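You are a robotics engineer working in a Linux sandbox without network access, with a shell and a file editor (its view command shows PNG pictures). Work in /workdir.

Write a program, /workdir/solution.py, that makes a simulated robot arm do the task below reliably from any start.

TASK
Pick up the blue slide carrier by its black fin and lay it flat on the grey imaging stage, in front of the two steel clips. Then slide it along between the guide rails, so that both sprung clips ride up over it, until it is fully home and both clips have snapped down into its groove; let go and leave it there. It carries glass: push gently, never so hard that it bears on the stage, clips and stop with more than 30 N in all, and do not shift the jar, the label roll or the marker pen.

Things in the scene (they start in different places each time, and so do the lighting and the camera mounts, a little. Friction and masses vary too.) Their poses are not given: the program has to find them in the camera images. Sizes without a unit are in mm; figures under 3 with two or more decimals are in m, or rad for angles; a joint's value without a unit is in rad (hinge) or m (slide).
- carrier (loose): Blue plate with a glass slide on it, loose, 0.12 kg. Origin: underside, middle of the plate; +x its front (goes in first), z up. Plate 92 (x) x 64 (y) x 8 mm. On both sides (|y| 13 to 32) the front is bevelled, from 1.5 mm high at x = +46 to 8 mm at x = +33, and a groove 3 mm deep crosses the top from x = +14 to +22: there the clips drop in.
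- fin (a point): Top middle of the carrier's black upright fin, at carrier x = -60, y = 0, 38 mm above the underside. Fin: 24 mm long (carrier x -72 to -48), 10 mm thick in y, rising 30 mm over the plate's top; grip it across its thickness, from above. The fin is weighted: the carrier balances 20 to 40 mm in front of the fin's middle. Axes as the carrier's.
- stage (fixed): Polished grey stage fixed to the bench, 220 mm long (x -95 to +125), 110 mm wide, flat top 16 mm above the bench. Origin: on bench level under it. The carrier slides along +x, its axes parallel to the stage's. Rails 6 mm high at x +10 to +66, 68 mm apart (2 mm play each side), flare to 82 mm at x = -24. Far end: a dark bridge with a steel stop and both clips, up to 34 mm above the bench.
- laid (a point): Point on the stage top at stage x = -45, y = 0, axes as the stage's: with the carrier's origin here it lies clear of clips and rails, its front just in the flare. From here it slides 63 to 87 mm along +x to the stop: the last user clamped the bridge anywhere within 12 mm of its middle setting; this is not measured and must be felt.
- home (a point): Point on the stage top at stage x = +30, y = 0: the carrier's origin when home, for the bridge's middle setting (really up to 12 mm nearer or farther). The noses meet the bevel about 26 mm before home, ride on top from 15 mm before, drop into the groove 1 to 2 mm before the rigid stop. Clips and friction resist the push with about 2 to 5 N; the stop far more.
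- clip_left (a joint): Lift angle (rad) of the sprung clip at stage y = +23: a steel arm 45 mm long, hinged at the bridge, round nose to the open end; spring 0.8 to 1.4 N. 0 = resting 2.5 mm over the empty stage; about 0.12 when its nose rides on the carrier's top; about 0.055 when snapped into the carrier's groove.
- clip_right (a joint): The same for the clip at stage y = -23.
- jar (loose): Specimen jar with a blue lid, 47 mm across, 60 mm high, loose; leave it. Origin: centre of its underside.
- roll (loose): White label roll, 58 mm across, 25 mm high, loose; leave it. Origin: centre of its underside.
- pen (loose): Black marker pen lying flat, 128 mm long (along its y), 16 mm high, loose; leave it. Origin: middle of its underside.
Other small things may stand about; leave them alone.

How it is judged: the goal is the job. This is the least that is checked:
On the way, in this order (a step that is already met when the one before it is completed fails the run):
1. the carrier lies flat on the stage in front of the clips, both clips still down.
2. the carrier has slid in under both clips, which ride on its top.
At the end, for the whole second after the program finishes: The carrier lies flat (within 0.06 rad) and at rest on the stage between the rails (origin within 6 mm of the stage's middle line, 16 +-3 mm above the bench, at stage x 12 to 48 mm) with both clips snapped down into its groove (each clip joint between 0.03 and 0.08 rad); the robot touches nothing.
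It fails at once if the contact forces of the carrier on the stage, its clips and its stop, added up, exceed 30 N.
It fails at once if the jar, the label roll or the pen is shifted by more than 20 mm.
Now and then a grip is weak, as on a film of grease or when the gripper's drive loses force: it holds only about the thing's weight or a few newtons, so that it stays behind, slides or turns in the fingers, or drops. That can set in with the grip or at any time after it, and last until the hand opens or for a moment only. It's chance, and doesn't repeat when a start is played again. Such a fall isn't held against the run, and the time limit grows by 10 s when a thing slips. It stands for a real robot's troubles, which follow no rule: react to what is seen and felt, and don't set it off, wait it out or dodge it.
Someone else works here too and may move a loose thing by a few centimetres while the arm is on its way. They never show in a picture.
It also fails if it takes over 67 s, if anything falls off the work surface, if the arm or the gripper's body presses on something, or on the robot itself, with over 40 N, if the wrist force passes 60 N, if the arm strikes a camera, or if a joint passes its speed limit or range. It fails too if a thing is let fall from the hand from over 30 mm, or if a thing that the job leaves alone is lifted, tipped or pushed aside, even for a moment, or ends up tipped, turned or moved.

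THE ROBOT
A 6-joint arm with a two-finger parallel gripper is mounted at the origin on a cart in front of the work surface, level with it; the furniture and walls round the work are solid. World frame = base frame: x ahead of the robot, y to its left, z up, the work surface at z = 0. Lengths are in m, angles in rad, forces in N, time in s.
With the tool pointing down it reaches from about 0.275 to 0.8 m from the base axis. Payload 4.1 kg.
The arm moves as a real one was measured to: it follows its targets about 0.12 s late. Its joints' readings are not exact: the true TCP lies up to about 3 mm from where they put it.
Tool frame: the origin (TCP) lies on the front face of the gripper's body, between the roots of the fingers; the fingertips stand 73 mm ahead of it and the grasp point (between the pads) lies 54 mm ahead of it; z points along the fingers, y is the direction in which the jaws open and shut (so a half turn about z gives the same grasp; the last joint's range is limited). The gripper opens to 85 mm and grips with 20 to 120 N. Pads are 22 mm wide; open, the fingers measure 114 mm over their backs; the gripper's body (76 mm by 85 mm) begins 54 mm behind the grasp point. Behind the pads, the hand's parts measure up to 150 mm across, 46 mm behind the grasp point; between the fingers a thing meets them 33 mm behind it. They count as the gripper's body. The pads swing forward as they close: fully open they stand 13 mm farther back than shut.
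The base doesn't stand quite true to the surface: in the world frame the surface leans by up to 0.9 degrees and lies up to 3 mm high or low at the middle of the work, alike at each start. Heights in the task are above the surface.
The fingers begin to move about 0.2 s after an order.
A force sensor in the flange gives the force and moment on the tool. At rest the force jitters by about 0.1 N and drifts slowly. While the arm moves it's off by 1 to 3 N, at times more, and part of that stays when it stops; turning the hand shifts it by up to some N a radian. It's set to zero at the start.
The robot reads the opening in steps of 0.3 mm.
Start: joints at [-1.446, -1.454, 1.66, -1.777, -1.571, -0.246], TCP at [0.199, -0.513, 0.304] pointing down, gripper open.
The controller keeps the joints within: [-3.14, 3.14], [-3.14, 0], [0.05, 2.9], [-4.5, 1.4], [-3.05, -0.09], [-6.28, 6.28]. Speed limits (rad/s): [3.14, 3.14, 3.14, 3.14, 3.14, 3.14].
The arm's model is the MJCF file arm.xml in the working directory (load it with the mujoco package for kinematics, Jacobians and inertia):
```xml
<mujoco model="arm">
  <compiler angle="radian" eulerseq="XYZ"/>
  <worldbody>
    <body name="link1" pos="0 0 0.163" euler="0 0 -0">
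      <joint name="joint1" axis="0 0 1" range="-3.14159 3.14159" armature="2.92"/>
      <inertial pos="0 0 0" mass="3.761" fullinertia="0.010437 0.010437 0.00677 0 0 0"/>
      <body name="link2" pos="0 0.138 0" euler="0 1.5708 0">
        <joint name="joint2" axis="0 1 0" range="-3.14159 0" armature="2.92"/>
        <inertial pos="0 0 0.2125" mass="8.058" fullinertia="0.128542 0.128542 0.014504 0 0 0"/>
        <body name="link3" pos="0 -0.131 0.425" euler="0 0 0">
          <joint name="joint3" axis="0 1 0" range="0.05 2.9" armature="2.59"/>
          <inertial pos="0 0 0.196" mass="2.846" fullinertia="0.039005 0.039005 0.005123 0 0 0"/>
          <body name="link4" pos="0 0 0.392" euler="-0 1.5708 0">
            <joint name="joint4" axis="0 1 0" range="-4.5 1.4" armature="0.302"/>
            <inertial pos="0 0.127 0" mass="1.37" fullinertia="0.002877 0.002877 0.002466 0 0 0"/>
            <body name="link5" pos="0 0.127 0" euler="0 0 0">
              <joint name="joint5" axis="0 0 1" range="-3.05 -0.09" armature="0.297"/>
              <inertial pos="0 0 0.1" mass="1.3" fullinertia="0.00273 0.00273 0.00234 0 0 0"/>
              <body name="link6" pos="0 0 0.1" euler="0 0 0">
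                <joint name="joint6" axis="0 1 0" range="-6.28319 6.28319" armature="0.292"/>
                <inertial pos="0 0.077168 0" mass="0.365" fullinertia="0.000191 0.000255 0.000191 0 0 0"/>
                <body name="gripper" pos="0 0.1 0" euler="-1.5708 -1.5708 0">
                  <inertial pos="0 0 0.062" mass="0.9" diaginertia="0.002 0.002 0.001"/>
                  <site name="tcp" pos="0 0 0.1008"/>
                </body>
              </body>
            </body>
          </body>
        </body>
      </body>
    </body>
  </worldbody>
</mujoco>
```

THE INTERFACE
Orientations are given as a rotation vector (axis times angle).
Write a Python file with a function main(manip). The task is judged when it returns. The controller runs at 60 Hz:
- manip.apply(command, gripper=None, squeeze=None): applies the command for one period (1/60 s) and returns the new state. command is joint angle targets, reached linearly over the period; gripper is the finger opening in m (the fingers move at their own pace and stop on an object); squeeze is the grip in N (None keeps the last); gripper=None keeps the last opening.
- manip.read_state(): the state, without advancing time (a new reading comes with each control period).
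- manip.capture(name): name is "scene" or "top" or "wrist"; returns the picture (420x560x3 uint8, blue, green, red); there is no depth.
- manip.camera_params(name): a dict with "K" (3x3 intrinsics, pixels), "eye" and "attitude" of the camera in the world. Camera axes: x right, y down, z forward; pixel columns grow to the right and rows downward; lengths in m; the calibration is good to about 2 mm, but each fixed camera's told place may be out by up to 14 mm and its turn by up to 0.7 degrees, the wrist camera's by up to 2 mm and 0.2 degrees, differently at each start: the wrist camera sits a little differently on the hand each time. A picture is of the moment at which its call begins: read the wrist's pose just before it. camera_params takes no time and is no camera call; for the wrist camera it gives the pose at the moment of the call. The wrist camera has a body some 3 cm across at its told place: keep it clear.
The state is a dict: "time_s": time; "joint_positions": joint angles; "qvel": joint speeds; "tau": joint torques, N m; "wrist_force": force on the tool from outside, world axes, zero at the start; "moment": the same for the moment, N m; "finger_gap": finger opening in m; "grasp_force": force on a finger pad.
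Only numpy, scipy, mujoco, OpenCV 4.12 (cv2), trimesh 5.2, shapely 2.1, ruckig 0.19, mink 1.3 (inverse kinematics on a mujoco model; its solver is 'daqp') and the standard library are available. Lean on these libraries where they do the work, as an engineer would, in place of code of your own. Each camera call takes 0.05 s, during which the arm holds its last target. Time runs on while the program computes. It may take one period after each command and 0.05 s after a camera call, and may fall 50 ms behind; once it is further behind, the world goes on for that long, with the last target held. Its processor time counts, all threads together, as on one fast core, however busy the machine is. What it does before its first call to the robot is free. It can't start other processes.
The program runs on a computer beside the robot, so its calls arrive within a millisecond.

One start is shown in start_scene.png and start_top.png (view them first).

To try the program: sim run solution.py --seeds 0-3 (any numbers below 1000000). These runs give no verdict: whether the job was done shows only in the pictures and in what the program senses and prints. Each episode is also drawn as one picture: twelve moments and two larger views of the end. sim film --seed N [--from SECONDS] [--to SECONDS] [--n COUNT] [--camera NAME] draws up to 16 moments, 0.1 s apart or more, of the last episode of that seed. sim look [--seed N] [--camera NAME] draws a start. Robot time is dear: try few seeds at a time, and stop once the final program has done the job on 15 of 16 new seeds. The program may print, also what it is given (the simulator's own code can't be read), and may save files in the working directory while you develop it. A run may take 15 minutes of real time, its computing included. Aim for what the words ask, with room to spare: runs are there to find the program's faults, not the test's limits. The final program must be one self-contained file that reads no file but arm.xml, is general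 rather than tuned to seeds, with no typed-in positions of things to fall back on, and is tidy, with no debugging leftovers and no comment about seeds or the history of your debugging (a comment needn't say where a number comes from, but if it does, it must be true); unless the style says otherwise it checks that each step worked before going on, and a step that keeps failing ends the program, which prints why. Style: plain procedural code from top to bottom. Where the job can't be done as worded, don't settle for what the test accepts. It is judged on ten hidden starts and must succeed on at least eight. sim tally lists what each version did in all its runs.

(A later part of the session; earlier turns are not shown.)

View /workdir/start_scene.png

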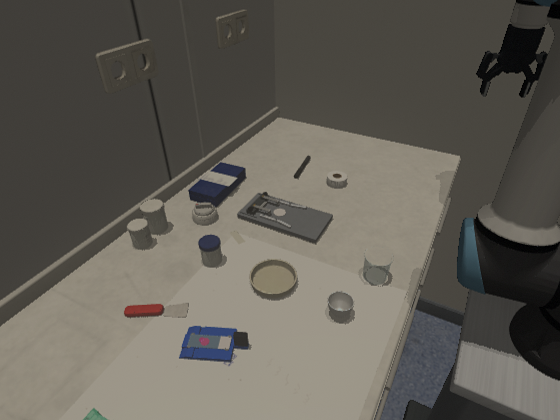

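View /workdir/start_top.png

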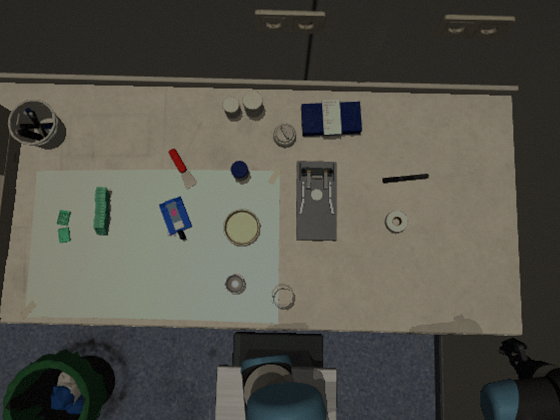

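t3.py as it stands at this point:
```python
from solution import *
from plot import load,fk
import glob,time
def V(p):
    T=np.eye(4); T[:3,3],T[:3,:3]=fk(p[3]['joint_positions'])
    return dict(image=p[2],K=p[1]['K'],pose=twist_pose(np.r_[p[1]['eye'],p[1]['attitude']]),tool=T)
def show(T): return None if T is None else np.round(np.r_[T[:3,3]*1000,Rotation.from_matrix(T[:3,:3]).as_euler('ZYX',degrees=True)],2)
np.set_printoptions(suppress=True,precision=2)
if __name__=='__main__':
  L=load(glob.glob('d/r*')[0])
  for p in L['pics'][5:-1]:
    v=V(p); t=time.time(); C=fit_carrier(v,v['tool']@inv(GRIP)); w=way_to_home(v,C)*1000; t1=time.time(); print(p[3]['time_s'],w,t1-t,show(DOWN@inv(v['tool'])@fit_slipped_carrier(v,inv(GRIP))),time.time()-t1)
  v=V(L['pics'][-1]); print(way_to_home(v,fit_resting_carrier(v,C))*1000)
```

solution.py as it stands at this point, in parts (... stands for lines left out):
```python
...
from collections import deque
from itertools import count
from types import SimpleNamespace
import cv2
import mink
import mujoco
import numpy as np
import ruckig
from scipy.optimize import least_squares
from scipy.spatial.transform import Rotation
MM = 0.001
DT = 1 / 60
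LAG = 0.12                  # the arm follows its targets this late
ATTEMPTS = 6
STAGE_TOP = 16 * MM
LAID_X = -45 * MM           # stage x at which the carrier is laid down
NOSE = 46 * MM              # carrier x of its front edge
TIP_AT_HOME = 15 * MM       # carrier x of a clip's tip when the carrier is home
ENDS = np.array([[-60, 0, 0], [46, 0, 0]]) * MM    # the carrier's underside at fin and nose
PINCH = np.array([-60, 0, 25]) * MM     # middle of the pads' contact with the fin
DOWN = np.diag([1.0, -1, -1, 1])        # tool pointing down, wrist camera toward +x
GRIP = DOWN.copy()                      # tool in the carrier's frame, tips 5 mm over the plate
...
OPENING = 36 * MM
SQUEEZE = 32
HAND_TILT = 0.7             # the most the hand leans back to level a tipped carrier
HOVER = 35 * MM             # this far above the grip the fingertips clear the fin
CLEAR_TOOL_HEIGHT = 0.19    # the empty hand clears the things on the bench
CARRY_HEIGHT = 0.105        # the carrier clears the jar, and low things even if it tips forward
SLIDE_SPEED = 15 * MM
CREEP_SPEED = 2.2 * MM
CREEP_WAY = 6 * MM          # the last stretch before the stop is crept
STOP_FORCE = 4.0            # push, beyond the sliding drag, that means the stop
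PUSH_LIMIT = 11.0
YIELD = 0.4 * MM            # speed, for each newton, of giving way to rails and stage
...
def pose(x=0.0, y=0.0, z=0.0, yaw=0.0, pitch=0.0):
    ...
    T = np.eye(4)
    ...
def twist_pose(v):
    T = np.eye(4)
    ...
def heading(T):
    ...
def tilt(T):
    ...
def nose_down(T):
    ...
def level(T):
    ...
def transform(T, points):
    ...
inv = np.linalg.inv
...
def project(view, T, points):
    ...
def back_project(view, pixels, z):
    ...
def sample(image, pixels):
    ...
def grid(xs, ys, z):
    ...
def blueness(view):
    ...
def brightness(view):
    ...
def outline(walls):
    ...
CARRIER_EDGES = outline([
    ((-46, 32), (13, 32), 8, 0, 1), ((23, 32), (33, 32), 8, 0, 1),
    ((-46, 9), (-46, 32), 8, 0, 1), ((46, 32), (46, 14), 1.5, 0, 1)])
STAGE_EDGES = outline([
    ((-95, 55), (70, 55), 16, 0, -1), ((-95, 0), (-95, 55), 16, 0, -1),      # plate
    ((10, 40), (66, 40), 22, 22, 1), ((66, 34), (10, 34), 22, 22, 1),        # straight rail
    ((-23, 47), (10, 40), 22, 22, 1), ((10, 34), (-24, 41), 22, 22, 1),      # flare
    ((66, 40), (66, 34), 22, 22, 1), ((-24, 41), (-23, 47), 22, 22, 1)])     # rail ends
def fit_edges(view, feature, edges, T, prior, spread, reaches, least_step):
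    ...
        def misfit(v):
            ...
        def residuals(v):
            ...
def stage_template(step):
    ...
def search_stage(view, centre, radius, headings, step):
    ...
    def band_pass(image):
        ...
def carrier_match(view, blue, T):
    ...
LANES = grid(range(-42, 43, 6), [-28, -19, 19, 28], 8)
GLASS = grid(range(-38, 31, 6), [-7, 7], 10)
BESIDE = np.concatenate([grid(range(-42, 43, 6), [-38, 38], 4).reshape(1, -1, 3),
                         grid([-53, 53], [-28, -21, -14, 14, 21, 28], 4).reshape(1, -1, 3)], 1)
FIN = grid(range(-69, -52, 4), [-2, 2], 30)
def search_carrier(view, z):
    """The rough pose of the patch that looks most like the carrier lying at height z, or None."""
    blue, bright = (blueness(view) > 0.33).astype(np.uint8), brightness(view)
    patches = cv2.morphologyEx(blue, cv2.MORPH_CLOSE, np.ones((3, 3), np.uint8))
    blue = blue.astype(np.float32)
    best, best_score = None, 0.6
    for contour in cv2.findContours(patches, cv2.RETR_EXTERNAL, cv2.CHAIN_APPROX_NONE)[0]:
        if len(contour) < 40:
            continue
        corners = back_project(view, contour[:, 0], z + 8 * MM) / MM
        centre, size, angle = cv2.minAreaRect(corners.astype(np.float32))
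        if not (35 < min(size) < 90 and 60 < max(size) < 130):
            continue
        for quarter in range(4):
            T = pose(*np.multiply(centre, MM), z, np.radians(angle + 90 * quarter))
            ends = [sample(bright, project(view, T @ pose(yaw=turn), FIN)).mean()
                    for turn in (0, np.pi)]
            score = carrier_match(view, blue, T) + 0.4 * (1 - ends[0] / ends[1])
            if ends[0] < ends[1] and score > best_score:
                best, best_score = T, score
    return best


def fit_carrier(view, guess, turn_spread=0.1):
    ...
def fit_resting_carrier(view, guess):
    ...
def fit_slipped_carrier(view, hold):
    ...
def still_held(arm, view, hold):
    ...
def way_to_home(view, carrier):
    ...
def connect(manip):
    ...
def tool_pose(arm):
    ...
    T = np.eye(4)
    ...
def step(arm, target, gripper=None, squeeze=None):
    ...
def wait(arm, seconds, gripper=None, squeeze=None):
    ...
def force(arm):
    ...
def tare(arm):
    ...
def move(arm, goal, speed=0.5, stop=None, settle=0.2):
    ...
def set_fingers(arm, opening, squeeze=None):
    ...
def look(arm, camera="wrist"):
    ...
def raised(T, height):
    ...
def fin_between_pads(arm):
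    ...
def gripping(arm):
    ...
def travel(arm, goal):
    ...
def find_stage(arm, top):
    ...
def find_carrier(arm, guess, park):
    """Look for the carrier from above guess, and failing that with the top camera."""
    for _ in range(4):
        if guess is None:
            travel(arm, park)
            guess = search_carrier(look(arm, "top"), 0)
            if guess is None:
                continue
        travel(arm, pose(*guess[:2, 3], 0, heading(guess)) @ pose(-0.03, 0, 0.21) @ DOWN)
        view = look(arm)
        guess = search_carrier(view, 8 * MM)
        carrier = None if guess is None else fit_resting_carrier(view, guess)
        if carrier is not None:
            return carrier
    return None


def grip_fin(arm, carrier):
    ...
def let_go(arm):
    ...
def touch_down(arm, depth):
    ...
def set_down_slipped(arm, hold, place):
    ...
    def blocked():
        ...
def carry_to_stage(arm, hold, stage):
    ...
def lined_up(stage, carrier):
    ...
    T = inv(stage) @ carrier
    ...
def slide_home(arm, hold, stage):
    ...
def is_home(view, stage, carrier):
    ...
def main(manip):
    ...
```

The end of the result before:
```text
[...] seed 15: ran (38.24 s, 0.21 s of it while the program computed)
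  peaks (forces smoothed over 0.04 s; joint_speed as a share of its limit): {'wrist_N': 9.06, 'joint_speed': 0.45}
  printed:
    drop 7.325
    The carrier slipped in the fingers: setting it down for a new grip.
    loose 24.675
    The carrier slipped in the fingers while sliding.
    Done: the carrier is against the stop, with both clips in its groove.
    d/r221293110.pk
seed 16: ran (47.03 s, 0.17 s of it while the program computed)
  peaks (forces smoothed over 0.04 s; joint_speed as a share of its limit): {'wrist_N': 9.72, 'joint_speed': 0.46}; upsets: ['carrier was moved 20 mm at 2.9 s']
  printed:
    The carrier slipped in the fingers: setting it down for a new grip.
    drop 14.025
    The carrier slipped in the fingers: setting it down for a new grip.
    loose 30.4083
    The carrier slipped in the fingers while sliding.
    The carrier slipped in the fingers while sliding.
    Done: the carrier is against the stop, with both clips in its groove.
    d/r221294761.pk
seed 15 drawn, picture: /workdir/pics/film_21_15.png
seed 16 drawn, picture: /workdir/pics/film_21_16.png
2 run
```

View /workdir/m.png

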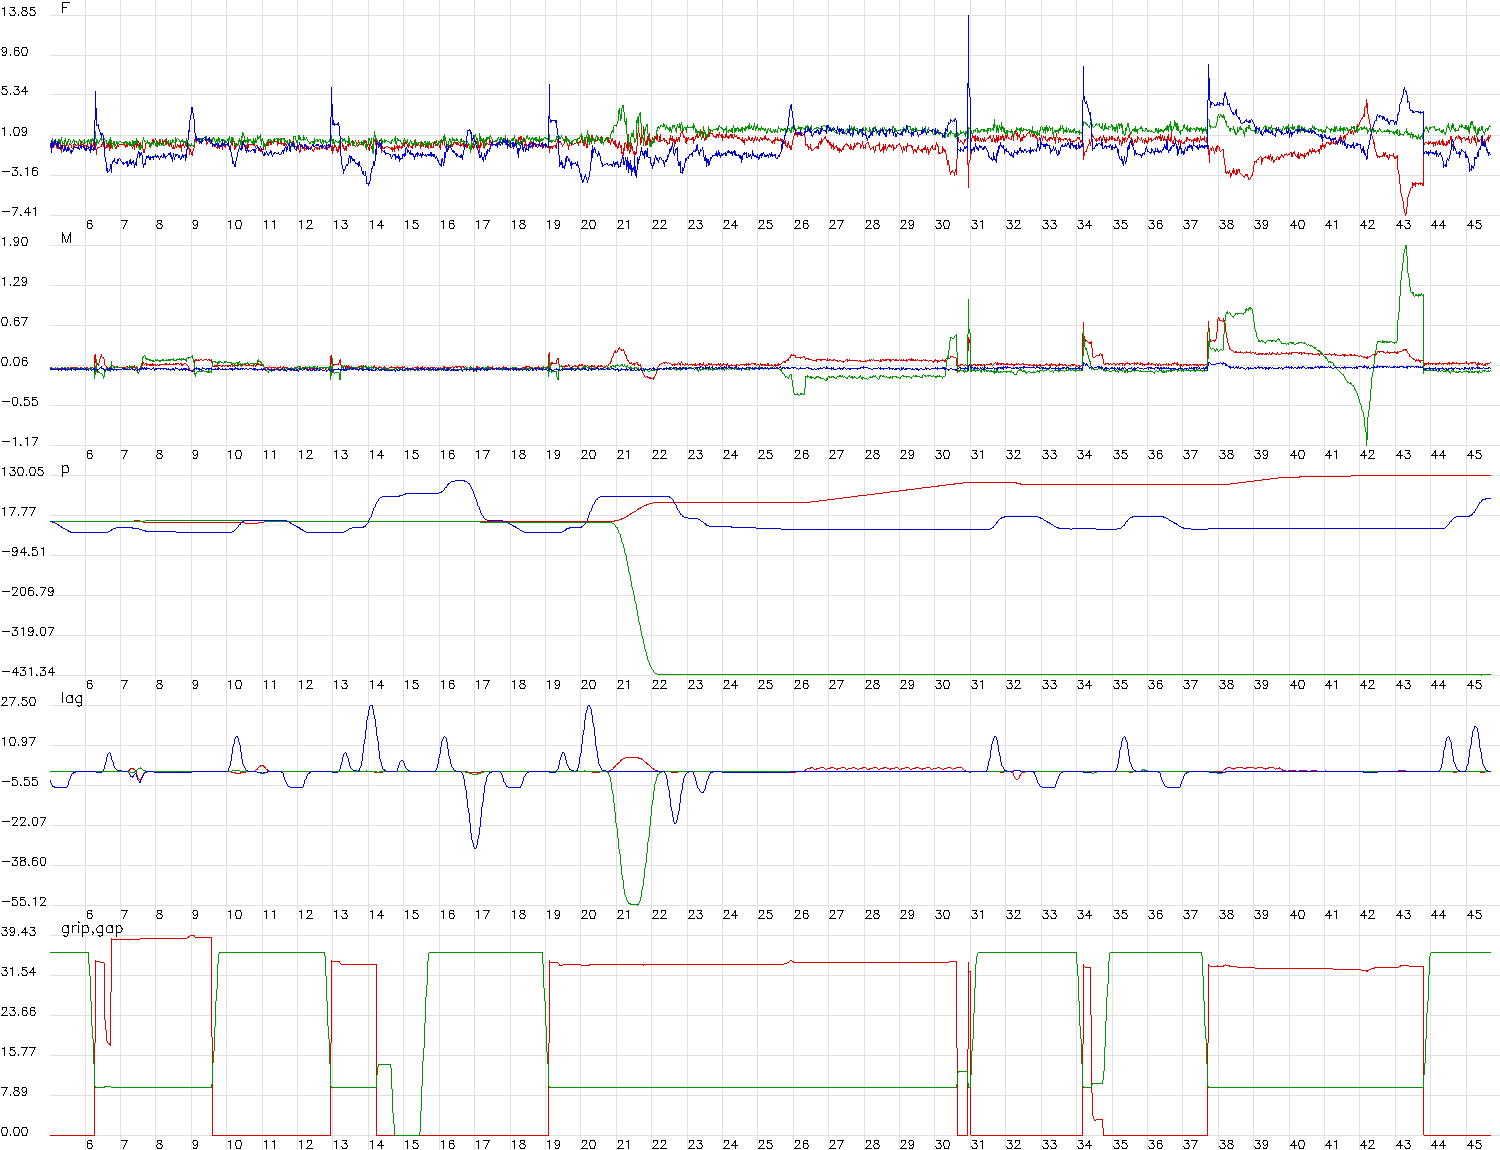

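```bash
cd /workdir; mkdir -p L; for s in $(seq 100 139); do p=$(sim look --seed $s --camera top | sed 's/picture: //'); mv $p L/$s.png; done
cat > t5.py <<'E'
from t3 import *
import os
fs=sorted(glob.glob('d/r*'),key=os.path.getmtime)
v=V(load(fs[0])['pics'][0]); ims=[]
for f in sorted(glob.glob('L/*.png')):
    v['image']=cv2.imread(f); S,s=search_stage(v,(0.55,0),400,np.radians(np.arange(-180,180,6)),4); C=search_carrier(v,0); b=blueness(v)
    print(f,show(S)[[0,1,3]],'%.2f'%s, None if C is None else (show(C)[[0,1,3]], np.percentile(sample(b,project(v,C,LANES)),[10,50]), np.percentile(sample(b,project(v,C@pose(0,.05),LANES[2:])),50)))
for f in fs:
    P=load(f)['pics']; v=V(P[-1]); C=fit_resting_carrier(v,v['tool']@inv(GRIP)@pose(z=-HOVER))
    if C is not None: b=blueness(v); print(f,'clip',sample(b,project(v,C,grid(range(17,40),[-23,23],12))).max(),'lane',sample(b,project(v,C,grid(range(-40,12),[-23,23],9))).min(), 'bg',np.percentile(b[:250,:180],99))
E
python t5.py
```

```text
L/100.png [549.85 -77.67 -12.  ] 0.75 (array([508.46, 310.64,   8.57]), array([0.37, 0.39]), np.float32(0.023811825))
L/101.png [ 546. -108.    0.] 0.68 (array([528.18, 304.45,  24.87]), array([0.55, 0.61]), np.float32(0.007297115))
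L/102.png [ 537.87 -115.36   -6.  ] 0.82 (array([497.9 , 279.32,  28.88]), array([0.37, 0.42]), np.float32(-0.054292895))
L/103.png [ 522.34 -119.55    6.  ] 0.69 (array([457.23, 247.49,  10.15]), array([0.54, 0.57]), np.float32(0.017604854))
L/104.png [566.09 -97.47 -12.  ] 0.83 (array([523.37, 273.58,   6.95]), array([0.58, 0.64]), np.float32(-0.059762396))
L/105.png [558. -64.   0.] 0.70 (array([481.87, 283.89,   6.4 ]), array([0.51, 0.54]), np.float32(0.029526643))
L/106.png [ 546. -136.    0.] 0.65 (array([466.77, 265.57, -12.91]), array([0.57, 0.65]), np.float32(-0.05981261))
L/107.png [ 542.23 -117.46    6.  ] 0.67 (array([456.96, 240.36, -19.47]), array([0.57, 0.65]), np.float32(0.04151337))
L/108.png [ 559.02 -105.52   -6.  ] 0.77 (array([480.42, 245.58,  -6.21]), array([0.52, 0.56]), np.float32(0.0061430153))
L/109.png [526.14 -73.91  -6.  ] 0.82 (array([462.16, 222.67,   0.02]), array([0.56, 0.58]), np.float32(0.0039359387))
L/110.png [ 538. -100.    0.] 0.61 (array([515.57, 217.71, -26.75]), array([0.56, 0.64]), np.float32(-0.087876014))
L/111.png [ 522.55 -159.74    6.  ] 0.88 (array([454.6 , 276.46, -14.57]), array([0.56, 0.62]), np.float32(-0.11824565))
L/112.png [515.22 -86.66 -12.  ] 0.73 (array([481.19, 274.35, -11.07]), array([0.53, 0.58]), np.float32(-0.031195229))
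L/113.png [ 534. -136.    0.] 0.77 (array([554.62, 259.77, -28.75]), array([0.43, 0.46]), np.float32(0.01949709))
L/114.png [ 549.56 -148.86    6.  ] 0.67 (array([516.15, 248.53,  20.97]), array([0.53, 0.56]), np.float32(0.038293555))
L/115.png [ 540.56 -101.54    6.  ] 0.68 (array([464.91, 266.67, -18.05]), array([0.33, 0.39]), np.float32(0.046812475))
L/116.png [518.36 -43.53  12.  ] 0.79 (array([502.09, 263.9 , -13.86]), array([0.45, 0.48]), np.float32(0.038749546))
L/117.png [ 557.98 -153.68   -6.  ] 0.67 (array([497.4 , 266.62, -20.95]), array([0.53, 0.64]), np.float32(-0.06720699))
L/118.png [551.76 -49.45 -12.  ] 0.79 (array([465.68, 286.38,  -6.  ]), array([0.59, 0.63]), np.float32(0.029335551))
L/119.png [557.09 -62.85 -12.  ] 0.76 (array([455.39, 280.6 ,   4.05]), array([0.55, 0.58]), np.float32(0.02903837))
L/120.png [ 564.22 -135.25    6.  ] 0.69 (array([512.17, 283.57,  26.55]), array([0.57, 0.62]), np.float32(0.033982866))
L/121.png [ 546. -104.    0.] 0.84 (array([516.44, 269.74, -17.95]), array([0.34, 0.42]), np.float32(-0.050573073))
L/122.png [ 568.86 -126.67   -6.  ] 0.83 (array([505.31, 305.9 ,  23.15]), array([0.42, 0.46]), np.float32(-0.012525182))
L/123.png [ 555.27 -148.34  -12.  ] 0.59 (array([542.76, 309.76,  15.94]), array([0.58, 0.65]), np.float32(-0.08197948))
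L/124.png [535.33 -90.03   6.  ] 0.83 (array([505.1 , 205.18,  -4.14]), array([0.52, 0.57]), np.float32(-0.03556557))
L/125.png [ 568.92 -122.61  -12.  ] 0.76 (array([540.33, 273.08, -11.97]), array([0.4 , 0.45]), np.float32(0.037249543))
L/126.png [530.1  -41.03  12.  ] 0.68 (array([478.52, 314.94,   0.53]), array([0.55, 0.61]), np.float32(0.0066563115))
L/127.png [ 536.07 -146.09   12.  ] 0.81 (array([517.14, 300.6 , -14.55]), array([0.45, 0.5 ]), np.float32(-0.041433804))
L/128.png [ 566. -100.    0.] 0.69 (array([515.44, 314.06,   0.53]), array([0.58, 0.64]), np.float32(-0.048852228))
L/129.png [ 519.2  -127.92    6.  ] 0.66 (array([516.96, 313.76,  21.5 ]), array([0.59, 0.62]), np.float32(-0.056309998))
L/130.png [ 560.49 -129.81   -6.  ] 0.61 (array([509.27, 224.72,  12.75]), array([0.52, 0.57]), np.float32(0.014953604))
L/131.png [ 556.6  -103.64  -12.  ] 0.65 (array([554.56, 288.12,   4.06]), array([0.5 , 0.57]), np.float32(0.018312074))
L/132.png [539.52 -53.39   6.  ] 0.75 (array([528.37, 279.93,  24.22]), array([0.52, 0.62]), np.float32(-0.03740015))
L/133.png [ 554. -104.    0.] 0.67 (array([469.81, 291.6 ,   3.98]), array([0.41, 0.46]), np.float32(0.01405232))
L/134.png [ 546.63 -121.02    6.  ] 0.81 (array([502.14, 272.48, -17.96]), array([0.53, 0.61]), np.float32(-0.028525615))
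L/135.png [ 557.05 -129.36   12.  ] 0.84 (array([502.68, 300.31,  18.71]), array([0.34, 0.38]), np.float32(-0.12674393))
L/136.png [ 530.97 -142.79   -6.  ] 0.76 (array([515.72, 313.79, -21.48]), array([0.56, 0.6 ]), np.float32(0.018930225))
L/137.png [ 568.19 -134.84    6.  ] 0.78 (array([502.85, 265.03, -25.  ]), array([0.46, 0.5 ]), np.float32(0.047840014))
L/138.png [535.92 -68.42  12.  ] 0.86 None
L/139.png [ 515.81 -103.15  -12.  ] 0.80 (array([460.94, 284.55,  18.69]), array([0.4 , 0.47]), np.float32(-0.025012158))
d/r220372695.pk clip -0.031071953 lane 0.4595364 bg -0.046175614
d/r220656433.pk clip -0.01088069 lane 0.4595396 bg -0.019553825
d/r220660601.pk clip 0.014557747 lane 0.5247449 bg 0.02439241
d/r220664441.pk clip 0.014711964 lane 0.4980322 bg 0.043092582
d/r220667603.pk clip -0.0074423985 lane 0.54713804 bg 0.013241766
d/r220739590.pk clip -0.02696493 lane 0.5982655 bg 0.022454945
d/r220747709.pk clip 0.02771357 lane 0.51065415 bg 0.030112078
d/r220752591.pk clip 0.03218238 lane 0.5815437 bg 0.033694725
d/r220757602.pk clip 0.026261711 lane 0.45601988 bg 0.02763993
d/r220783161.pk clip -0.009253188 lane 0.49439818 bg -0.057454035
d/r220805838.pk clip -0.015648188 lane 0.6441009 bg -0.027678853
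d/r220948084.pk clip 0.016766028 lane 0.538533 bg 0.017199263
d/r221068270.pk clip 0.016216604 lane 0.5383072 bg 0.016993284
d/r221293110.pk clip 0.04344625 lane 0.49466074 bg 0.04121555
d/r221294761.pk clip 0.0024246993 lane 0.5076864 bg 0.04099365
```

```bash
cd /workdir; cat > t7.py <<'E'
from t3 import *
ims=[]
for f in ['d/r221100346.pk','d/r220667603.pk']:
    v=V(load(f)['pics'][2]); C=search_carrier(v,.008); im=v['image'].copy(); b=blueness(v)
    for p in project(v,C,LANES).reshape(-1,2): cv2.circle(im,tuple(p.astype(int).tolist()),1,(0,0,255))
    m=cv2.cvtColor(((b>.18)*100+(b>.33)*155).astype(np.uint8),cv2.COLOR_GRAY2BGR); ims.append(np.hstack([im,m]))
cv2.imwrite('m.png',np.vstack(ims))
E
python t7.py
```

View /workdir/m.png

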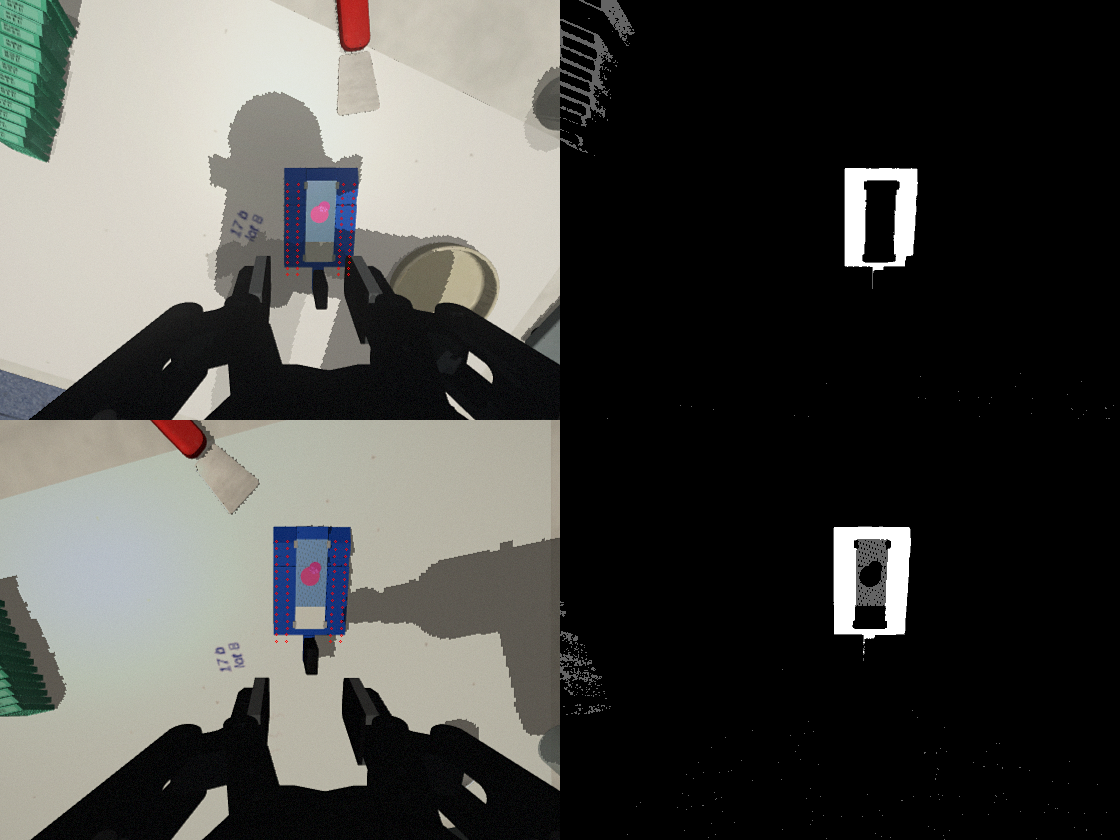

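```bash
cd /workdir; python - <<'E'
s=open('solution.py').read()
s=s.replace('''np.radians(angle + 90 * quarter))
''','''np.radians(angle + 90 * quarter))
            T = T @ pose(size[quarter % 2] / 2 * MM - NOSE)     # the tab blurs the rear edge
''').replace("60 < max(size) < 130","60 < max(size) < 140").replace("pose(-0.03, 0, 0.21)","pose(-0.04, 0, 0.21)")
open('solution.py','w').write(s)
E
python t6.py | cut -c1-110; cat solution.py
```

```text
L/100.png [507.75 310.58   9.33] (1.02, 0.34)
L/101.png [527.94 304.67  24.87] (1.12, 0.36)
L/102.png [496.75 278.66  28.9 ] (1.08, 0.33)
L/103.png [458.13 248.06  10.15] (1.08, 0.29)
L/104.png [524.42 273.7    7.19] (1.17, 0.34)
L/105.png [482.26 284.48   6.68] (1.08, 0.41)
L/106.png [468.47 265.25 -13.56] (1.15, 0.27)
L/107.png [458.75 240.02 -19.74] (1.06, 0.27)
L/108.png [481.16 246.23  -6.22] (1.12, 0.39)
L/109.png [463.33 222.8    0.02] (1.13, 0.24)
L/110.png [516.51 217.08 -26.46] (1.11, 0.39)
L/111.png [455.34 276.46 -14.77] (1.16, 0.31)
L/112.png [481.39 274.8  -11.07] (1.11, 0.24)
L/113.png [554.5  260.34 -28.58] (0.99, 0.32)
L/114.png [515.84 248.71  20.49] (1.07, 0.37)
L/115.png [466.49 266.45 -18.04] (0.96, 0.37)
L/116.png [502.97 263.72 -13.52] (1.05, 0.33)
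L/117.png [498.69 266.02 -20.15] (1.1, 0.35)
L/118.png [465.38 287.14  -6.  ] (1.08, 0.35)
L/119.png [456.17 280.78   0.7 ] (0.97, 0.24)
L/120.png [512.89 283.37  27.84] (1.1, 0.35)
L/121.png [514.83 269.87 -17.95] (1.0, 0.28)
L/122.png [505.28 305.89  23.38] (1.11, 0.3)
L/123.png [543.05 309.96  15.94] (1.17, 0.32)
L/124.png [504.52 205.04  -4.5 ] (1.09, 0.25)
L/125.png [540.36 273.46 -12.25] (0.97, 0.34)
L/126.png [479.12 313.58   0.88] (1.15, 0.38)
L/127.png [517.03 300.48 -14.83] (1.07, 0.3)
L/128.png [515.07 315.33   0.53] (1.11, 0.36)
L/129.png [517.36 313.79  21.28] (1.21, 0.37)
L/130.png [509.66 224.66  12.56] (1.11, 0.34)
L/131.png [554.42 288.71   5.53] (1.1, 0.36)
L/132.png [528.8  280.05  24.43] (1.13, 0.33)
L/133.png [468.31 291.35   3.35] (0.98, 0.21)
L/134.png [503.14 272.77 -18.27] (1.1, 0.24)
L/135.png [500.45 299.53  19.03] (1.01, 0.34)
L/136.png [517.22 313.43 -21.48] (1.09, 0.36)
L/137.png [504.18 264.57 -25.19] (1.06, 0.4)
L/138.png [497.31 282.35 -26.52] (1.03, 0.31)
L/139.png [459.58 283.99  18.25] (1.06, 0.34)
d/r220372695.pk (1.08, 0) [-1.54  0.73  7.98  0.19] [0. 0.] (0.84, 0)
d/r220656433.pk (1.11, 0) [ 0.39 -0.82  8.34 -0.13] [0.25 0.25] (0.93, 0)
d/r220660601.pk (1.1, 0) [-0.2   0.24 10.49 -0.04] [0.25 0.25] (0.89, 0)
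d/r220664441.pk (1.05, 0) [-0.45  0.5  10.43 -0.05] [0.25 0.5 ] (0.87, 0)
d/r220667603.pk (1.15, 0) [-0.04  0.84 10.34 -0.  ] [0.5  0.25] (0.91, 0)
d/r220739590.pk (1.19, 0) [ 0.32  0.23 10.09 -0.14] [0.25 0.5 ] (0.96, 0)
d/r220747709.pk (1.07, 0) [-0.23 -0.3   8.98  0.21] [0.   0.25] (0.9, 0)
d/r220752591.pk (1.18, -0.18) [ 0.04  1.27  7.74 -0.09] [0.25 0.5 ] (0.88, 0)
d/r220757602.pk (1.05, 0) [1.3  1.06 8.18 0.59] [0. 0.] (0.77, 0)
d/r220783161.pk (1.17, 0) [ 0.15  0.66 10.51 -0.03] [0.25 0.25] (0.96, 0)
d/r220805838.pk (1.16, 0) [-0.6   0.63 10.28 -0.15] [0.5 0.5] (0.86, 0)
d/r220948084.pk (1.12, 0.04) [ 0.53  0.57  8.4  -0.15] [0.25 0.5 ] (0.9, 0.58)
d/r221068270.pk (1.12, 0.04) [ 0.53  0.57  8.4  -0.15] [0.25 0.25] (0.9, 0.58)
d/r221099404.pk (1.0, 0) [-0.2   0.4   8.21  0.66] None (0.35, 0.35)
d/r221100346.pk (1.07, 0.12) [2.03 0.91 8.89 0.09] None (0.34, 0.34)
d/r221293110.pk (1.03, 0) [ 0.02  0.22  7.27 -0.03] [0.75 0.25] (0.85, 0)
d/r221294761.pk (1.03, 0.03) [-0.46 -0.31  7.41 -0.23] [0.25 0.25] (0.83, 0)
[  23.94    0.55 -120.95   -0.02   45.11    0.2 ]
[  23.94    0.55 -121.01   -0.04   45.11    0.21]
[  30.23    0.45 -117.66   -0.13   40.62    0.12]
"""Pick up the slide carrier by its fin, lay it on the imaging stage and slide it home.

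The top camera finds the stage and the carrier roughly; the wrist camera fits their outlines
exactly and watches the carrier in the hand. The stage's top and the stop are found by touch.
After a slip the carrier is set down, looked for again and gripped anew.
"""
from collections import deque
from itertools import count
from types import SimpleNamespace

import cv2
import mink
import mujoco
import numpy as np
import ruckig
from scipy.optimize import least_squares
from scipy.spatial.transform import Rotation

MM = 0.001
DT = 1 / 60
LAG = 0.12                  # the arm follows its targets this late
ATTEMPTS = 7

STAGE_TOP = 16 * MM
LAID_X = -45 * MM           # stage x at which the carrier is laid down
NOSE = 46 * MM              # carrier x of its front edge
TIP_AT_HOME = 15 * MM       # carrier x of a clip's tip when the carrier is home
ENDS = np.array([[-60, 0, 0], [46, 0, 0]]) * MM    # the carrier's underside at fin and nose
PINCH = np.array([-60, 0, 25]) * MM     # middle of the pads' contact with the fin

DOWN = np.diag([1.0, -1, -1, 1])        # tool pointing down, wrist camera toward +x
GRIP = DOWN.copy()                      # tool in the carrier's frame, tips 5 mm over the plate
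GRIP[:3, 3] = -60 * MM, 0, 86 * MM
OPENING = 36 * MM
SQUEEZE = 32
HAND_TILT = 0.7             # the most the hand leans back to level a tipped carrier
HOVER = 35 * MM             # this far above the grip the fingertips clear the fin
CLEAR_TOOL_HEIGHT = 0.19    # the empty hand clears the things on the bench
CARRY_HEIGHT = 0.105        # the carrier clears the jar, and low things even if it tips forward

SLIDE_SPEED = 15 * MM
CREEP_SPEED = 2.2 * MM
CREEP_WAY = 6 * MM          # the last stretch before the stop is crept
STOP_FORCE = 4.0            # push, beyond the sliding drag, that means the stop
PUSH_LIMIT = 11.0
YIELD = 0.4 * MM            # speed, for each newton, of giving way to rails and stage

# ---------------------------------------------------------------- poses (4x4)

def pose(x=0.0, y=0.0, z=0.0, yaw=0.0, pitch=0.0):
    """A pose from position, heading and nose-down pitch."""
    T = np.eye(4)
    T[:3, :3] = Rotation.from_euler("ZY", [yaw, pitch]).as_matrix()
    T[:3, 3] = x, y, z
    return T


def twist_pose(v):
    T = np.eye(4)
    T[:3, :3] = cv2.Rodrigues(np.array(v[3:], float))[0]
    T[:3, 3] = v[:3]
    return T


def heading(T):
    return np.arctan2(T[1, 0], T[0, 0])


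def tilt(T):
    return np.arccos(np.clip(T[2, 2], -1, 1))


def nose_down(T):
    return np.arctan2(-T[2, 0], T[2, 2])


def level(T):
    return pose(*T[:3, 3], heading(T))


def transform(T, points):
    return points @ T[:3, :3].T + T[:3, 3]


inv = np.linalg.inv

# ---------------------------------------------------------------- pictures

def project(view, T, points):
    """Pixels of points given in the frame T."""
    p = transform(inv(view["pose"]) @ T, points) @ view["K"].T
    return p[..., :2] / p[..., 2:]


def back_project(view, pixels, z):
    """World x, y of pixels that lie at height z."""
    rays = np.c_[pixels, np.ones(len(pixels))] @ (view["pose"][:3, :3] @ inv(view["K"])).T
    eye = view["pose"][:3, 3]
    return (eye + rays * (z - eye[2]) / rays[:, 2:])[:, :2]


def sample(image, pixels):
    return cv2.remap(image, pixels.astype(np.float32), None, cv2.INTER_LINEAR,
                     borderMode=cv2.BORDER_REPLICATE)


def grid(xs, ys, z):
    """Points on a level grid given in mm: one row for each y."""
    return np.stack(np.broadcast_arrays(np.array(xs)[None, :], np.array(ys)[:, None], z), -1) * MM


def blueness(view):
    """From 0.3 to 0.7 on the carrier's plate and near 0 on grey things, in light or shade."""
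    blue, _, red = cv2.split(cv2.GaussianBlur(view["image"].astype(np.float32), (0, 0), 0.6))
    return (blue - red) / (blue + red + 15)


def brightness(view):
    grey = cv2.cvtColor(view["image"], cv2.COLOR_BGR2GRAY).astype(np.float32)
    return cv2.GaussianBlur(np.sqrt(grey), (0, 0), 0.6) / 5


def outline(walls):
    """Sample walls (start, end, top, bottom, sign), and their mirror images in y, every 2 mm.

    A row holds x, y, top, bottom, the outward normal, and the sign: +1 if the inside is the
    brighter or bluer side. The outside is on the left of start -> end.
    """
    rows = []
    for start, end, top, bottom, sign in walls:
        along = np.subtract(end, start)
        length = np.hypot(*along)
        for x, y in np.linspace(start, end, int(length / 2) + 3)[1:-1]:
            for side in (1, -1):
                rows.append([x * MM, side * y * MM, top * MM, bottom * MM,
                             -along[1] / length, side * along[0] / length, sign])
    return np.array(rows)


CARRIER_EDGES = outline([
    ((-46, 32), (13, 32), 8, 0, 1), ((23, 32), (33, 32), 8, 0, 1),
    ((-46, 9), (-46, 32), 8, 0, 1), ((46, 32), (46, 14), 1.5, 0, 1)])
STAGE_EDGES = outline([
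    ((-95, 55), (70, 55), 16, 0, -1), ((-95, 0), (-95, 55), 16, 0, -1),      # plate
    ((10, 40), (66, 40), 22, 22, 1), ((66, 34), (10, 34), 22, 22, 1),        # straight rail
    ((-23, 47), (10, 40), 22, 22, 1), ((10, 34), (-24, 41), 22, 22, 1),      # flare
    ((66, 40), (66, 34), 22, 22, 1), ((-24, 41), (-23, 47), 22, 22, 1)])     # rail ends


def fit_edges(view, feature, edges, T, prior, spread, reaches, least_step):
    """Refine the pose T so that the model's edges lie on steps in the feature image.

    The pose is held loosely to prior, by spread (three shifts, three turns). Returns the pose
    and the share of edge points that were found where the pose puts them.
    """
    normals = np.c_[edges[:, 4:6], np.zeros(len(edges))]
    tangents = np.cross([0, 0, 1], normals)
    for reach in reaches:
        eye = (inv(T) @ view["pose"])[:3, 3]
        wall_seen = np.sum((eye[:2] - edges[:, :2]) * edges[:, 4:6], 1) > 0
        points = np.c_[edges[:, :2], np.where(wall_seen, edges[:, 3], edges[:, 2])]
        pixels = project(view, T, points)
        out = (project(view, T, points + MM * tangents) - pixels)[:, ::-1] * [1, -1]
        out *= np.sign(np.sum(out * (project(view, T, points + MM * normals) - pixels), 1))[:, None]
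        out /= np.linalg.norm(out, axis=1, keepdims=True) + 1e-12
        offsets = np.arange(-reach - 1, reach + 1.1, 0.25)
        profile = sample(feature, pixels[:, None] + offsets[:, None] * out[:, None])
        steps = (profile[:, :-8] - profile[:, 8:]) * edges[:, 6:]
        steps = cv2.GaussianBlur(steps, (7, 1), 1.5)
        offsets = offsets[4:-4]
        best = np.argmax(steps * (1 - 0.3 * (offsets / reach) ** 2 * (reach > 3)), 1)
        inside = np.all((pixels > 2) & (pixels < np.array(feature.shape[::-1]) - 3), 1)
        found = inside & (steps[np.arange(len(best)), best] > least_step)
        if found.sum() < 20:
            return T, 0.0
        targets = pixels + offsets[best, None] * out

        def misfit(v):
            return np.sum((project(view, T @ twist_pose(v), points) - targets) * out, 1)[found]

        def residuals(v):
            off = inv(prior) @ T @ twist_pose(v)
            error, scale = misfit(v), max(0.6, reach / 4)
            return np.r_[np.sign(error) * scale * np.sqrt(np.log1p((error / scale) ** 2)),
                         np.r_[off[:3, 3], cv2.Rodrigues(off[:3, :3])[0].ravel()] / spread]

        v = least_squares(residuals, np.zeros(6), method="lm", x_scale=[1, 1, 1, 20, 20, 20],
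                          ftol=1e-3).x
        share = np.sum(np.abs(misfit(v)) < 1.2) / len(edges)
        T = T @ twist_pose(v)
    return T, share


def stage_template(step):
    """The stage from above, drawn at step mm a pixel."""
    x, y, _ = np.moveaxis(grid(np.arange(-110, 110), np.arange(-70, 70), 0) / MM + 0.5, -1, 0)
    y = np.abs(y)
    drawing = np.where((x > -95) & (y < 55), 0, 0.6)
    inner = np.interp(x, [-24, 10], [41, 34])
    drawing[(x > -24) & (x < 66) & (y > inner) & (y < inner + 6)] = 0.6
    drawing[np.hypot(x - 30, y) < 16] = 0.6
    drawing[(x > 88) & (y < 45)] = -0.4
    return cv2.resize(drawing.astype(np.float32), None, fx=1 / step, fy=1 / step,
                      interpolation=cv2.INTER_AREA)


def search_stage(view, centre, radius, headings, step):
    """The best match of the stage's template within radius mm of centre: (pose, score)."""
    def band_pass(image):
        return cv2.GaussianBlur(image, (0, 0), 0.7) - cv2.GaussianBlur(image, (0, 0), 12 / step)

    template, bright = band_pass(stage_template(step)), brightness(view)
    xs, ys = (np.arange(-radius - half, radius + half, step) + step / 2 for half in (110, 70))
    points = grid(xs, ys, 19)
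    best, best_score = None, -1
    for yaw in headings:
        T = pose(*centre, 0, yaw)
        scores = cv2.matchTemplate(band_pass(sample(bright, project(view, T, points))), template,
                                   cv2.TM_CCOEFF_NORMED)
        _, score, _, place = cv2.minMaxLoc(scores)
        if score > best_score:
            best, best_score = T @ pose(*(np.array(place) * step - radius) * MM), score
    return best, best_score


def carrier_match(view, blue, T):
    """How well the picture shows a carrier at T: blue lanes, and no blue on the glass or beside."""
    lanes = sample(blue, project(view, T, LANES)).mean()
    return lanes - 0.5 * (sample(blue, project(view, T, GLASS)).mean()
                          + sample(blue, project(view, T, BESIDE)).mean())


LANES = grid(range(-42, 43, 6), [-28, -19, 19, 28], 8)
GLASS = grid(range(-38, 31, 6), [-7, 7], 10)
BESIDE = np.concatenate([grid(range(-42, 43, 6), [-38, 38], 4).reshape(1, -1, 3),
                         grid([-53, 53], [-28, -21, -14, 14, 21, 28], 4).reshape(1, -1, 3)], 1)
FIN = grid(range(-69, -52, 4), [-2, 2], 30)


def search_carrier(view, z):
    """The rough pose of the patch that looks most like the carrier lying at height z, or None."""
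    blue, bright = blueness(view), brightness(view)
    patches = cv2.morphologyEx((blue > 0.18).astype(np.uint8), cv2.MORPH_CLOSE, np.ones((3, 3)))
    best, best_score = None, 0.6
    for contour in cv2.findContours(patches, cv2.RETR_EXTERNAL, cv2.CHAIN_APPROX_NONE)[0]:
        if len(contour) < 40:
            continue
        corners = back_project(view, contour[:, 0], z + 8 * MM) / MM
        centre, size, angle = cv2.minAreaRect(corners.astype(np.float32))
        if not (35 < min(size) < 90 and 60 < max(size) < 140):
            continue
        left, top, width, height = cv2.boundingRect(contour)
        relative = np.clip(blue / np.percentile(blue[top:top + height, left:left + width], 90), 0, 1)
        for quarter in range(4):
            T = pose(*np.multiply(centre, MM), z, np.radians(angle + 90 * quarter))
            T = T @ pose(size[quarter % 2] / 2 * MM - NOSE)     # the tab blurs the rear edge
            ends = [sample(bright, project(view, T @ pose(yaw=turn), FIN)).mean()
                    for turn in (0, np.pi)]
            score = carrier_match(view, relative, T) + 0.4 * (1 - ends[0] / ends[1])
            if ends[0] < ends[1] and score > best_score:
                best, best_score = T, score
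    return best


def fit_carrier(view, guess, turn_spread=0.1):
    """The carrier's pose near guess, or None if its outline isn't there."""
    spread = np.array([0.03, 0.03, 0.02, turn_spread, turn_spread, 0.3])
    carrier, share = fit_edges(view, blueness(view), CARRIER_EDGES, guess, guess, spread,
                               (9, 3, 2), 0.1)
    return carrier if share > 0.65 else None


def fit_resting_carrier(view, guess):
    """As fit_carrier, but exactly level unless it is clearly propped on something."""
    carrier = fit_carrier(view, guess)
    if carrier is not None and tilt(carrier) < 0.05:
        carrier = fit_carrier(view, level(carrier), 0.002)
        return None if carrier is None else level(carrier)
    return carrier


def fit_slipped_carrier(view, hold):
    """The carrier's pose after it has turned or slid between the pads."""
    blue = cv2.GaussianBlur(np.clip(blueness(view), 0, 0.45), (0, 0), 3)
    guesses = [view["tool"] @ hold @ pose(x * MM, 0, z * MM) @ pose(*PINCH, pitch=pitch) @ pose(*-PINCH)
               for pitch in np.arange(-0.1, 1.5, 0.1) for x in (-6, 0, 6) for z in (0, -7, -14, -21)]
    guess = max(guesses, key=lambda T: carrier_match(view, blue, T))
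    for _ in range(2):
        guess, _ = fit_edges(view, blueness(view), CARRIER_EDGES, guess, guess,
                             np.array([0.02, 0.002, 0.02, 0.01, 0.2, 0.02]), (12, 5, 2), 0.1)
    return guess


def still_held(arm, view, hold):
    """The carrier's pose if it sits in the hand as it did when gripped, else None."""
    carrier = fit_carrier(view, view["tool"] @ hold)
    if carrier is None or not gripping(arm):
        return None
    drift = (transform(inv(view["tool"] @ hold) @ carrier, ENDS) - ENDS) * [1, 0.7, 0.5]
    return carrier if np.abs(drift).max() < 2 * MM else None


def way_to_home(view, carrier):
    """How far the carrier has yet to go under each clip, by where the clip's tip hides the blue."""
    blue, xs, ways = blueness(view), np.arange(0, 46, 0.25), []
    for side in (1, -1):
        lane = sample(blue, project(view, carrier, grid(xs, side * np.arange(21, 26), 9))).mean(0)
        hidden = np.convolve(lane < 0.24, np.ones(8), "valid") == 8
        ways.append((xs[np.argmax(hidden)] if hidden.any() else xs[-1]) * MM - TIP_AT_HOME)
    return np.array(ways)


# ---------------------------------------------------------------- arm

def connect(manip):
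    """The arm's record: its model, its last target and its last reading."""
    model = mujoco.MjModel.from_xml_path("arm.xml")
    arm = SimpleNamespace(
        manip=manip, model=model, data=mujoco.MjData(model), ik=mink.Configuration(model),
        task=mink.FrameTask("tcp", "site", position_cost=1.0, orientation_cost=0.3),
        limits=[mink.ConfigurationLimit(model),
                mink.VelocityLimit(model, {model.joint(i).name: 2.2 for i in range(6)})],
        state=manip.read_state(), forces=deque(maxlen=3), zero=np.zeros(3))
    arm.ik.update(np.array(arm.state["joint_positions"]))
    arm.target = tool_pose(arm)
    return arm


def tool_pose(arm):
    arm.data.qpos[:] = arm.manip.read_state()["joint_positions"]
    mujoco.mj_kinematics(arm.model, arm.data)
    T = np.eye(4)
    T[:3, :3], T[:3, 3] = arm.data.site("tcp").xmat.reshape(3, 3), arm.data.site("tcp").xpos
    return T


def step(arm, target, gripper=None, squeeze=None):
    """Send the tool to target for one control period."""
    arm.target = target
    arm.task.set_target(mink.SE3.from_matrix(target))
    velocity = mink.solve_ik(arm.ik, [arm.task], DT, "daqp", damping=1e-8, limits=arm.limits)
    arm.ik.integrate_inplace(velocity, DT)
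    arm.state = arm.manip.apply(arm.ik.q, gripper, squeeze)
    arm.forces.append(np.array(arm.state["wrist_force"]))


def wait(arm, seconds, gripper=None, squeeze=None):
    for _ in range(round(seconds / DT)):
        step(arm, arm.target, gripper, squeeze)


def force(arm):
    """The force on the tool since the last tare, in world axes."""
    return np.mean(arm.forces, 0) - arm.zero


def tare(arm):
    readings = []
    for _ in range(6):
        step(arm, arm.target)
        readings.append(arm.forces[-1])
    arm.zero = np.mean(readings, 0)


def move(arm, goal, speed=0.5, stop=None, settle=0.2):
    """Move the tool in a straight line. Brakes and returns False if stop() comes true."""
    start = arm.target
    shift = goal[:3, 3] - start[:3, 3]
    turn = Rotation.from_matrix(start[:3, :3].T @ goal[:3, :3]).as_rotvec()
    length = max(np.linalg.norm(shift), 0.45 * np.linalg.norm(turn), 1e-6)
    planner, given, result = ruckig.Ruckig(1, DT), ruckig.InputParameter(1), ruckig.OutputParameter(1)
    given.current_position, given.target_position = [0.0], [length]
    given.max_velocity, given.max_acceleration, given.max_jerk = [speed], [1.2], [10.0]
    stopped, working = False, True
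    while working:
        working = planner.update(given, result) == ruckig.Result.Working
        result.pass_to_input(given)
        share = result.new_position[0] / length
        target = start @ twist_pose(np.r_[0, 0, 0, share * turn])
        target[:3, 3] += share * shift
        step(arm, target)
        if stop and not stopped and stop():
            stopped = True
            given.control_interface = ruckig.ControlInterface.Velocity
            given.max_acceleration, given.max_jerk = [2.5], [60.0]
    wait(arm, settle)
    return not stopped


def set_fingers(arm, opening, squeeze=None):
    """Order an opening and wait until the fingers have come to rest."""
    wait(arm, 0.3, opening, squeeze)
    for _ in range(20):
        gap = arm.state["finger_gap"]
        wait(arm, 0.1)
        if abs(arm.state["finger_gap"] - gap) < 0.4 * MM:
            break


def look(arm, camera="wrist"):
    params, tool = arm.manip.camera_params(camera), tool_pose(arm)
    return {"K": np.array(params["K"]), "tool": tool,
            "pose": twist_pose(np.r_[params["eye"], params["attitude"]]),
            "image": arm.manip.capture(camera)}


# ---------------------------------------------------------------- the job's steps

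def raised(T, height):
    return pose(z=height) @ T


def fin_between_pads(arm):
    return 6 * MM < arm.state["finger_gap"] < 14 * MM


def gripping(arm):
    return fin_between_pads(arm) and arm.state["grasp_force"] > 10


def travel(arm, goal):
    """Go to goal with the empty hand, crossing the bench only above the things on it."""
    if np.linalg.norm((goal - arm.target)[:2, 3]) > 0.08 and arm.target[2, 3] < CLEAR_TOOL_HEIGHT:
        move(arm, raised(arm.target, CLEAR_TOOL_HEIGHT - arm.target[2, 3]), settle=0)
    move(arm, goal, settle=0.25)


def find_stage(arm, top):
    """The stage's pose: roughly from the top picture, then exactly with the wrist camera."""
    rough, _ = search_stage(top, (0.55, 0), 400, np.radians(np.arange(-180, 180, 6)), 4)
    for back in (0.02, 0.04, 0.0):
        travel(arm, rough @ pose(-back, 0, 0.22) @ DOWN)
        view = look(arm)
        stage, _ = search_stage(view, rough[:2, 3], 50,
                                heading(rough) + np.radians(np.arange(-8, 9, 2)), 2)
        fitted, share = fit_edges(view, brightness(view), STAGE_EDGES, stage, stage,
                                  np.array([1, 1, 0.01, 0.003, 0.003, 1]), (4, 3, 2), 0.08)
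        if share > 0.65:
            return level(fitted)
    return None


def find_carrier(arm, guess, park):
    """Look for the carrier from above guess, and failing that with the top camera."""
    for _ in range(4):
        if guess is None:
            travel(arm, park)
            guess = search_carrier(look(arm, "top"), 0)
            if guess is None:
                continue
        travel(arm, pose(*guess[:2, 3], 0, heading(guess)) @ pose(-0.04, 0, 0.21) @ DOWN)
        view = look(arm)
        guess = search_carrier(view, 8 * MM)
        carrier = None if guess is None else fit_resting_carrier(view, guess)
        if carrier is not None:
            return carrier
    return None


def grip_fin(arm, carrier):
    """Take the fin from above. Returns the carrier's pose in the tool frame, or None."""
    for _ in range(3):
        move(arm, carrier @ pose(z=HOVER) @ GRIP)
        seen = fit_resting_carrier(look(arm), carrier)
        if seen is None:
            return None
        shift, carrier = np.linalg.norm((seen - carrier)[:3, 3]), seen
        if shift < 4 * MM:
            break
    else:
        return None
    tare(arm)
    if not move(arm, carrier @ GRIP, 0.06, stop=lambda: force(arm)[2] > 8):
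        return None
    tare(arm)
    set_fingers(arm, 0.0, SQUEEZE)
    view = look(arm)
    carrier = fit_resting_carrier(view, carrier)
    if carrier is None or not gripping(arm):
        return None
    hold = inv(view["tool"]) @ carrier
    return hold if np.linalg.norm((inv(hold) - GRIP)[:3, 3]) < 8 * MM else None


def let_go(arm):
    """Open the fingers and draw them back clear of the fin."""
    set_fingers(arm, OPENING)
    move(arm, arm.target @ pose(z=-HOVER), 0.2)


def touch_down(arm, depth):
    """Lower the hand slowly, by depth at most, until what it holds rests on the surface."""
    lowest = raised(arm.target, -depth)
    for _ in range(4):
        if move(arm, lowest, 4 * MM, stop=lambda: force(arm)[2] > 2.5, settle=0):
            break
        move(arm, raised(arm.target, 0.4 * MM), settle=0.25)
        if force(arm)[2] > 1.0:
            return True
    return False


def set_down_slipped(arm, hold, place):
    """Put down at place a carrier that may hang nose-down: nose first, then the tail.

    The hand tilts back as the tail comes down, so a grip that is firm again needs no force.
    What is left beyond HAND_TILT pivots between the pads.
    """
    def blocked():
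        return np.linalg.norm(force(arm)) > PUSH_LIMIT or not fin_between_pads(arm)

    for _ in range(3):
        if not fin_between_pads(arm):
            return
        view = look(arm)
        carrier = fit_slipped_carrier(view, hold)
        if transform(inv(place) @ carrier, ENDS)[:, 2].max() < 6 * MM:
            return
        tool = inv(carrier) @ view["tool"]
        pinch = transform(tool @ inv(GRIP), PINCH)
        tipped, pitch = nose_down(inv(tool @ DOWN)), nose_down(inv(place) @ carrier)
        path = [place @ pose(NOSE, 0, 4 * MM, pitch=angle) @ pose(-NOSE)
                @ pose(*pinch, pitch=max(0, tipped - angle - HAND_TILT)) @ pose(*-pinch) @ tool
                for angle in np.linspace(pitch, 0, int(abs(pitch) / 0.5 / DT) + 2)]
        tare(arm)
        move(arm, path[0], 0.12, stop=blocked, settle=0)
        while path and not blocked():
            step(arm, path.pop(0))
        if path:
            move(arm, raised(arm.target, 8 * MM))
        else:
            wait(arm, 0.2)
            tare(arm)
            touch_down(arm, 6 * MM)


def carry_to_stage(arm, hold, stage):
    """Lift the carrier, take it across and lay it on the stage. Returns (laid, where it is)."""
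    origin = arm.target @ hold
    laid = stage @ pose(LAID_X, 0, STAGE_TOP)
    legs = [(raised(origin, 0.015), 0.1, origin),
            (pose(*origin[:2, 3], CARRY_HEIGHT, heading(origin)), 0.3, origin),
            (raised(laid, CARRY_HEIGHT - laid[2, 3]), 0.5, laid),
            (raised(laid, 0.030), 0.25, laid),
            (raised(laid, 0.006), 0.08, laid)]
    for goal, speed, place in legs:
        move(arm, goal @ inv(hold), speed, settle=0.15)
        if still_held(arm, look(arm), hold) is None:
            print("The carrier slipped in the fingers: setting it down for a new grip.")
            set_down_slipped(arm, hold, place)
            return False, place
    tare(arm)
    return touch_down(arm, 0.013), laid


def lined_up(stage, carrier):
    """Whether the carrier lies flat on the stage, facing into the rails."""
    T = inv(stage) @ carrier
    return (-0.052 < T[0, 3] < 0.048 and abs(T[1, 3]) < 5 * MM and abs(heading(T)) < 0.08
            and abs(T[2, 3] - STAGE_TOP) < 7 * MM and tilt(T) < 0.05)


def slide_home(arm, hold, stage):
    """Push the held carrier along the rails, yielding sideways and upward. True at the stop."""
    x, _, z = (inv(stage) @ arm.target @ hold)[:3, 3]
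    y, z_start, drag, creep_from = 0.0, z, -1.5, x
    if not move(arm, stage @ pose(x, y, z) @ inv(hold), 0.01, settle=0,
                stop=lambda: np.linalg.norm(force(arm)) > PUSH_LIMIT):
        return False
    for tick in count():
        if tick % 15 == 0:
            view = look(arm)
            carrier = still_held(arm, view, hold)
            if carrier is None:
                print("The carrier slipped in the fingers while sliding.")
                return False
            creep_from = (inv(stage) @ carrier)[0, 3] + way_to_home(view, carrier).min() - CREEP_WAY
        f = force(arm) @ stage[:3, :3]
        creeping = x > creep_from
        speed = CREEP_SPEED if creeping else SLIDE_SPEED
        at_stop = creeping and f[0] < drag - STOP_FORCE
        if at_stop or np.linalg.norm(f) > PUSH_LIMIT or x > 0.050:
            move(arm, stage @ pose(x - LAG * speed, y, z) @ inv(hold), settle=0.25)
            if not at_stop:
                print("The carrier met no stop where there should be one, or jammed before it.")
            return at_stop
        if not creeping:
            drag += (f[0] - drag) * DT / 0.2
        x += speed * DT
        y = np.clip(y + YIELD * DT * (f[1] - np.clip(f[1], -2.5, 2.5)), -3 * MM, 3 * MM)
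        z = np.clip(z + YIELD * DT * (f[2] - np.clip(f[2], 0.5, 2.5)),
                    z_start - 3 * MM, z_start + 2.5 * MM)
        step(arm, stage @ pose(x, y, z) @ inv(hold))


def is_home(view, stage, carrier):
    """Whether the carrier lies between the rails with the tips of both clips in its groove."""
    return lined_up(stage, carrier) and np.abs(way_to_home(view, carrier)).max() < 1.5 * MM


def main(manip):
    arm = connect(manip)
    park = arm.target
    top = look(arm, "top")
    guess = search_carrier(top, 0)
    wait(arm, DT, OPENING)
    stage = find_stage(arm, top)
    if stage is None:
        print("Giving up: the stage can't be made out.")
        return

    carrier = None
    for _ in range(ATTEMPTS):
        if carrier is None:
            carrier = find_carrier(arm, guess, park)
        if carrier is None:
            print("Giving up: the carrier is nowhere to be seen fin-up.")
            return

        guess, at_stop = carrier, False
        hold = grip_fin(arm, carrier)
        if hold is None:
            print("No good grip on the fin.")
        else:
            laid = lined_up(stage, carrier)
            if not laid:
                laid, guess = carry_to_stage(arm, hold, stage)
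            if laid:
                at_stop = slide_home(arm, hold, stage)
                guess = arm.target @ hold
        let_go(arm)

        view = look(arm)
        carrier = fit_resting_carrier(view, guess)
        if at_stop and carrier is not None and is_home(view, stage, carrier):
            move(arm, raised(arm.target, 0.05))
            print("Done: the carrier is against the stop, with both clips in its groove.")
            return
    print(f"Giving up: the carrier is not home after {ATTEMPTS} attempts.")
```

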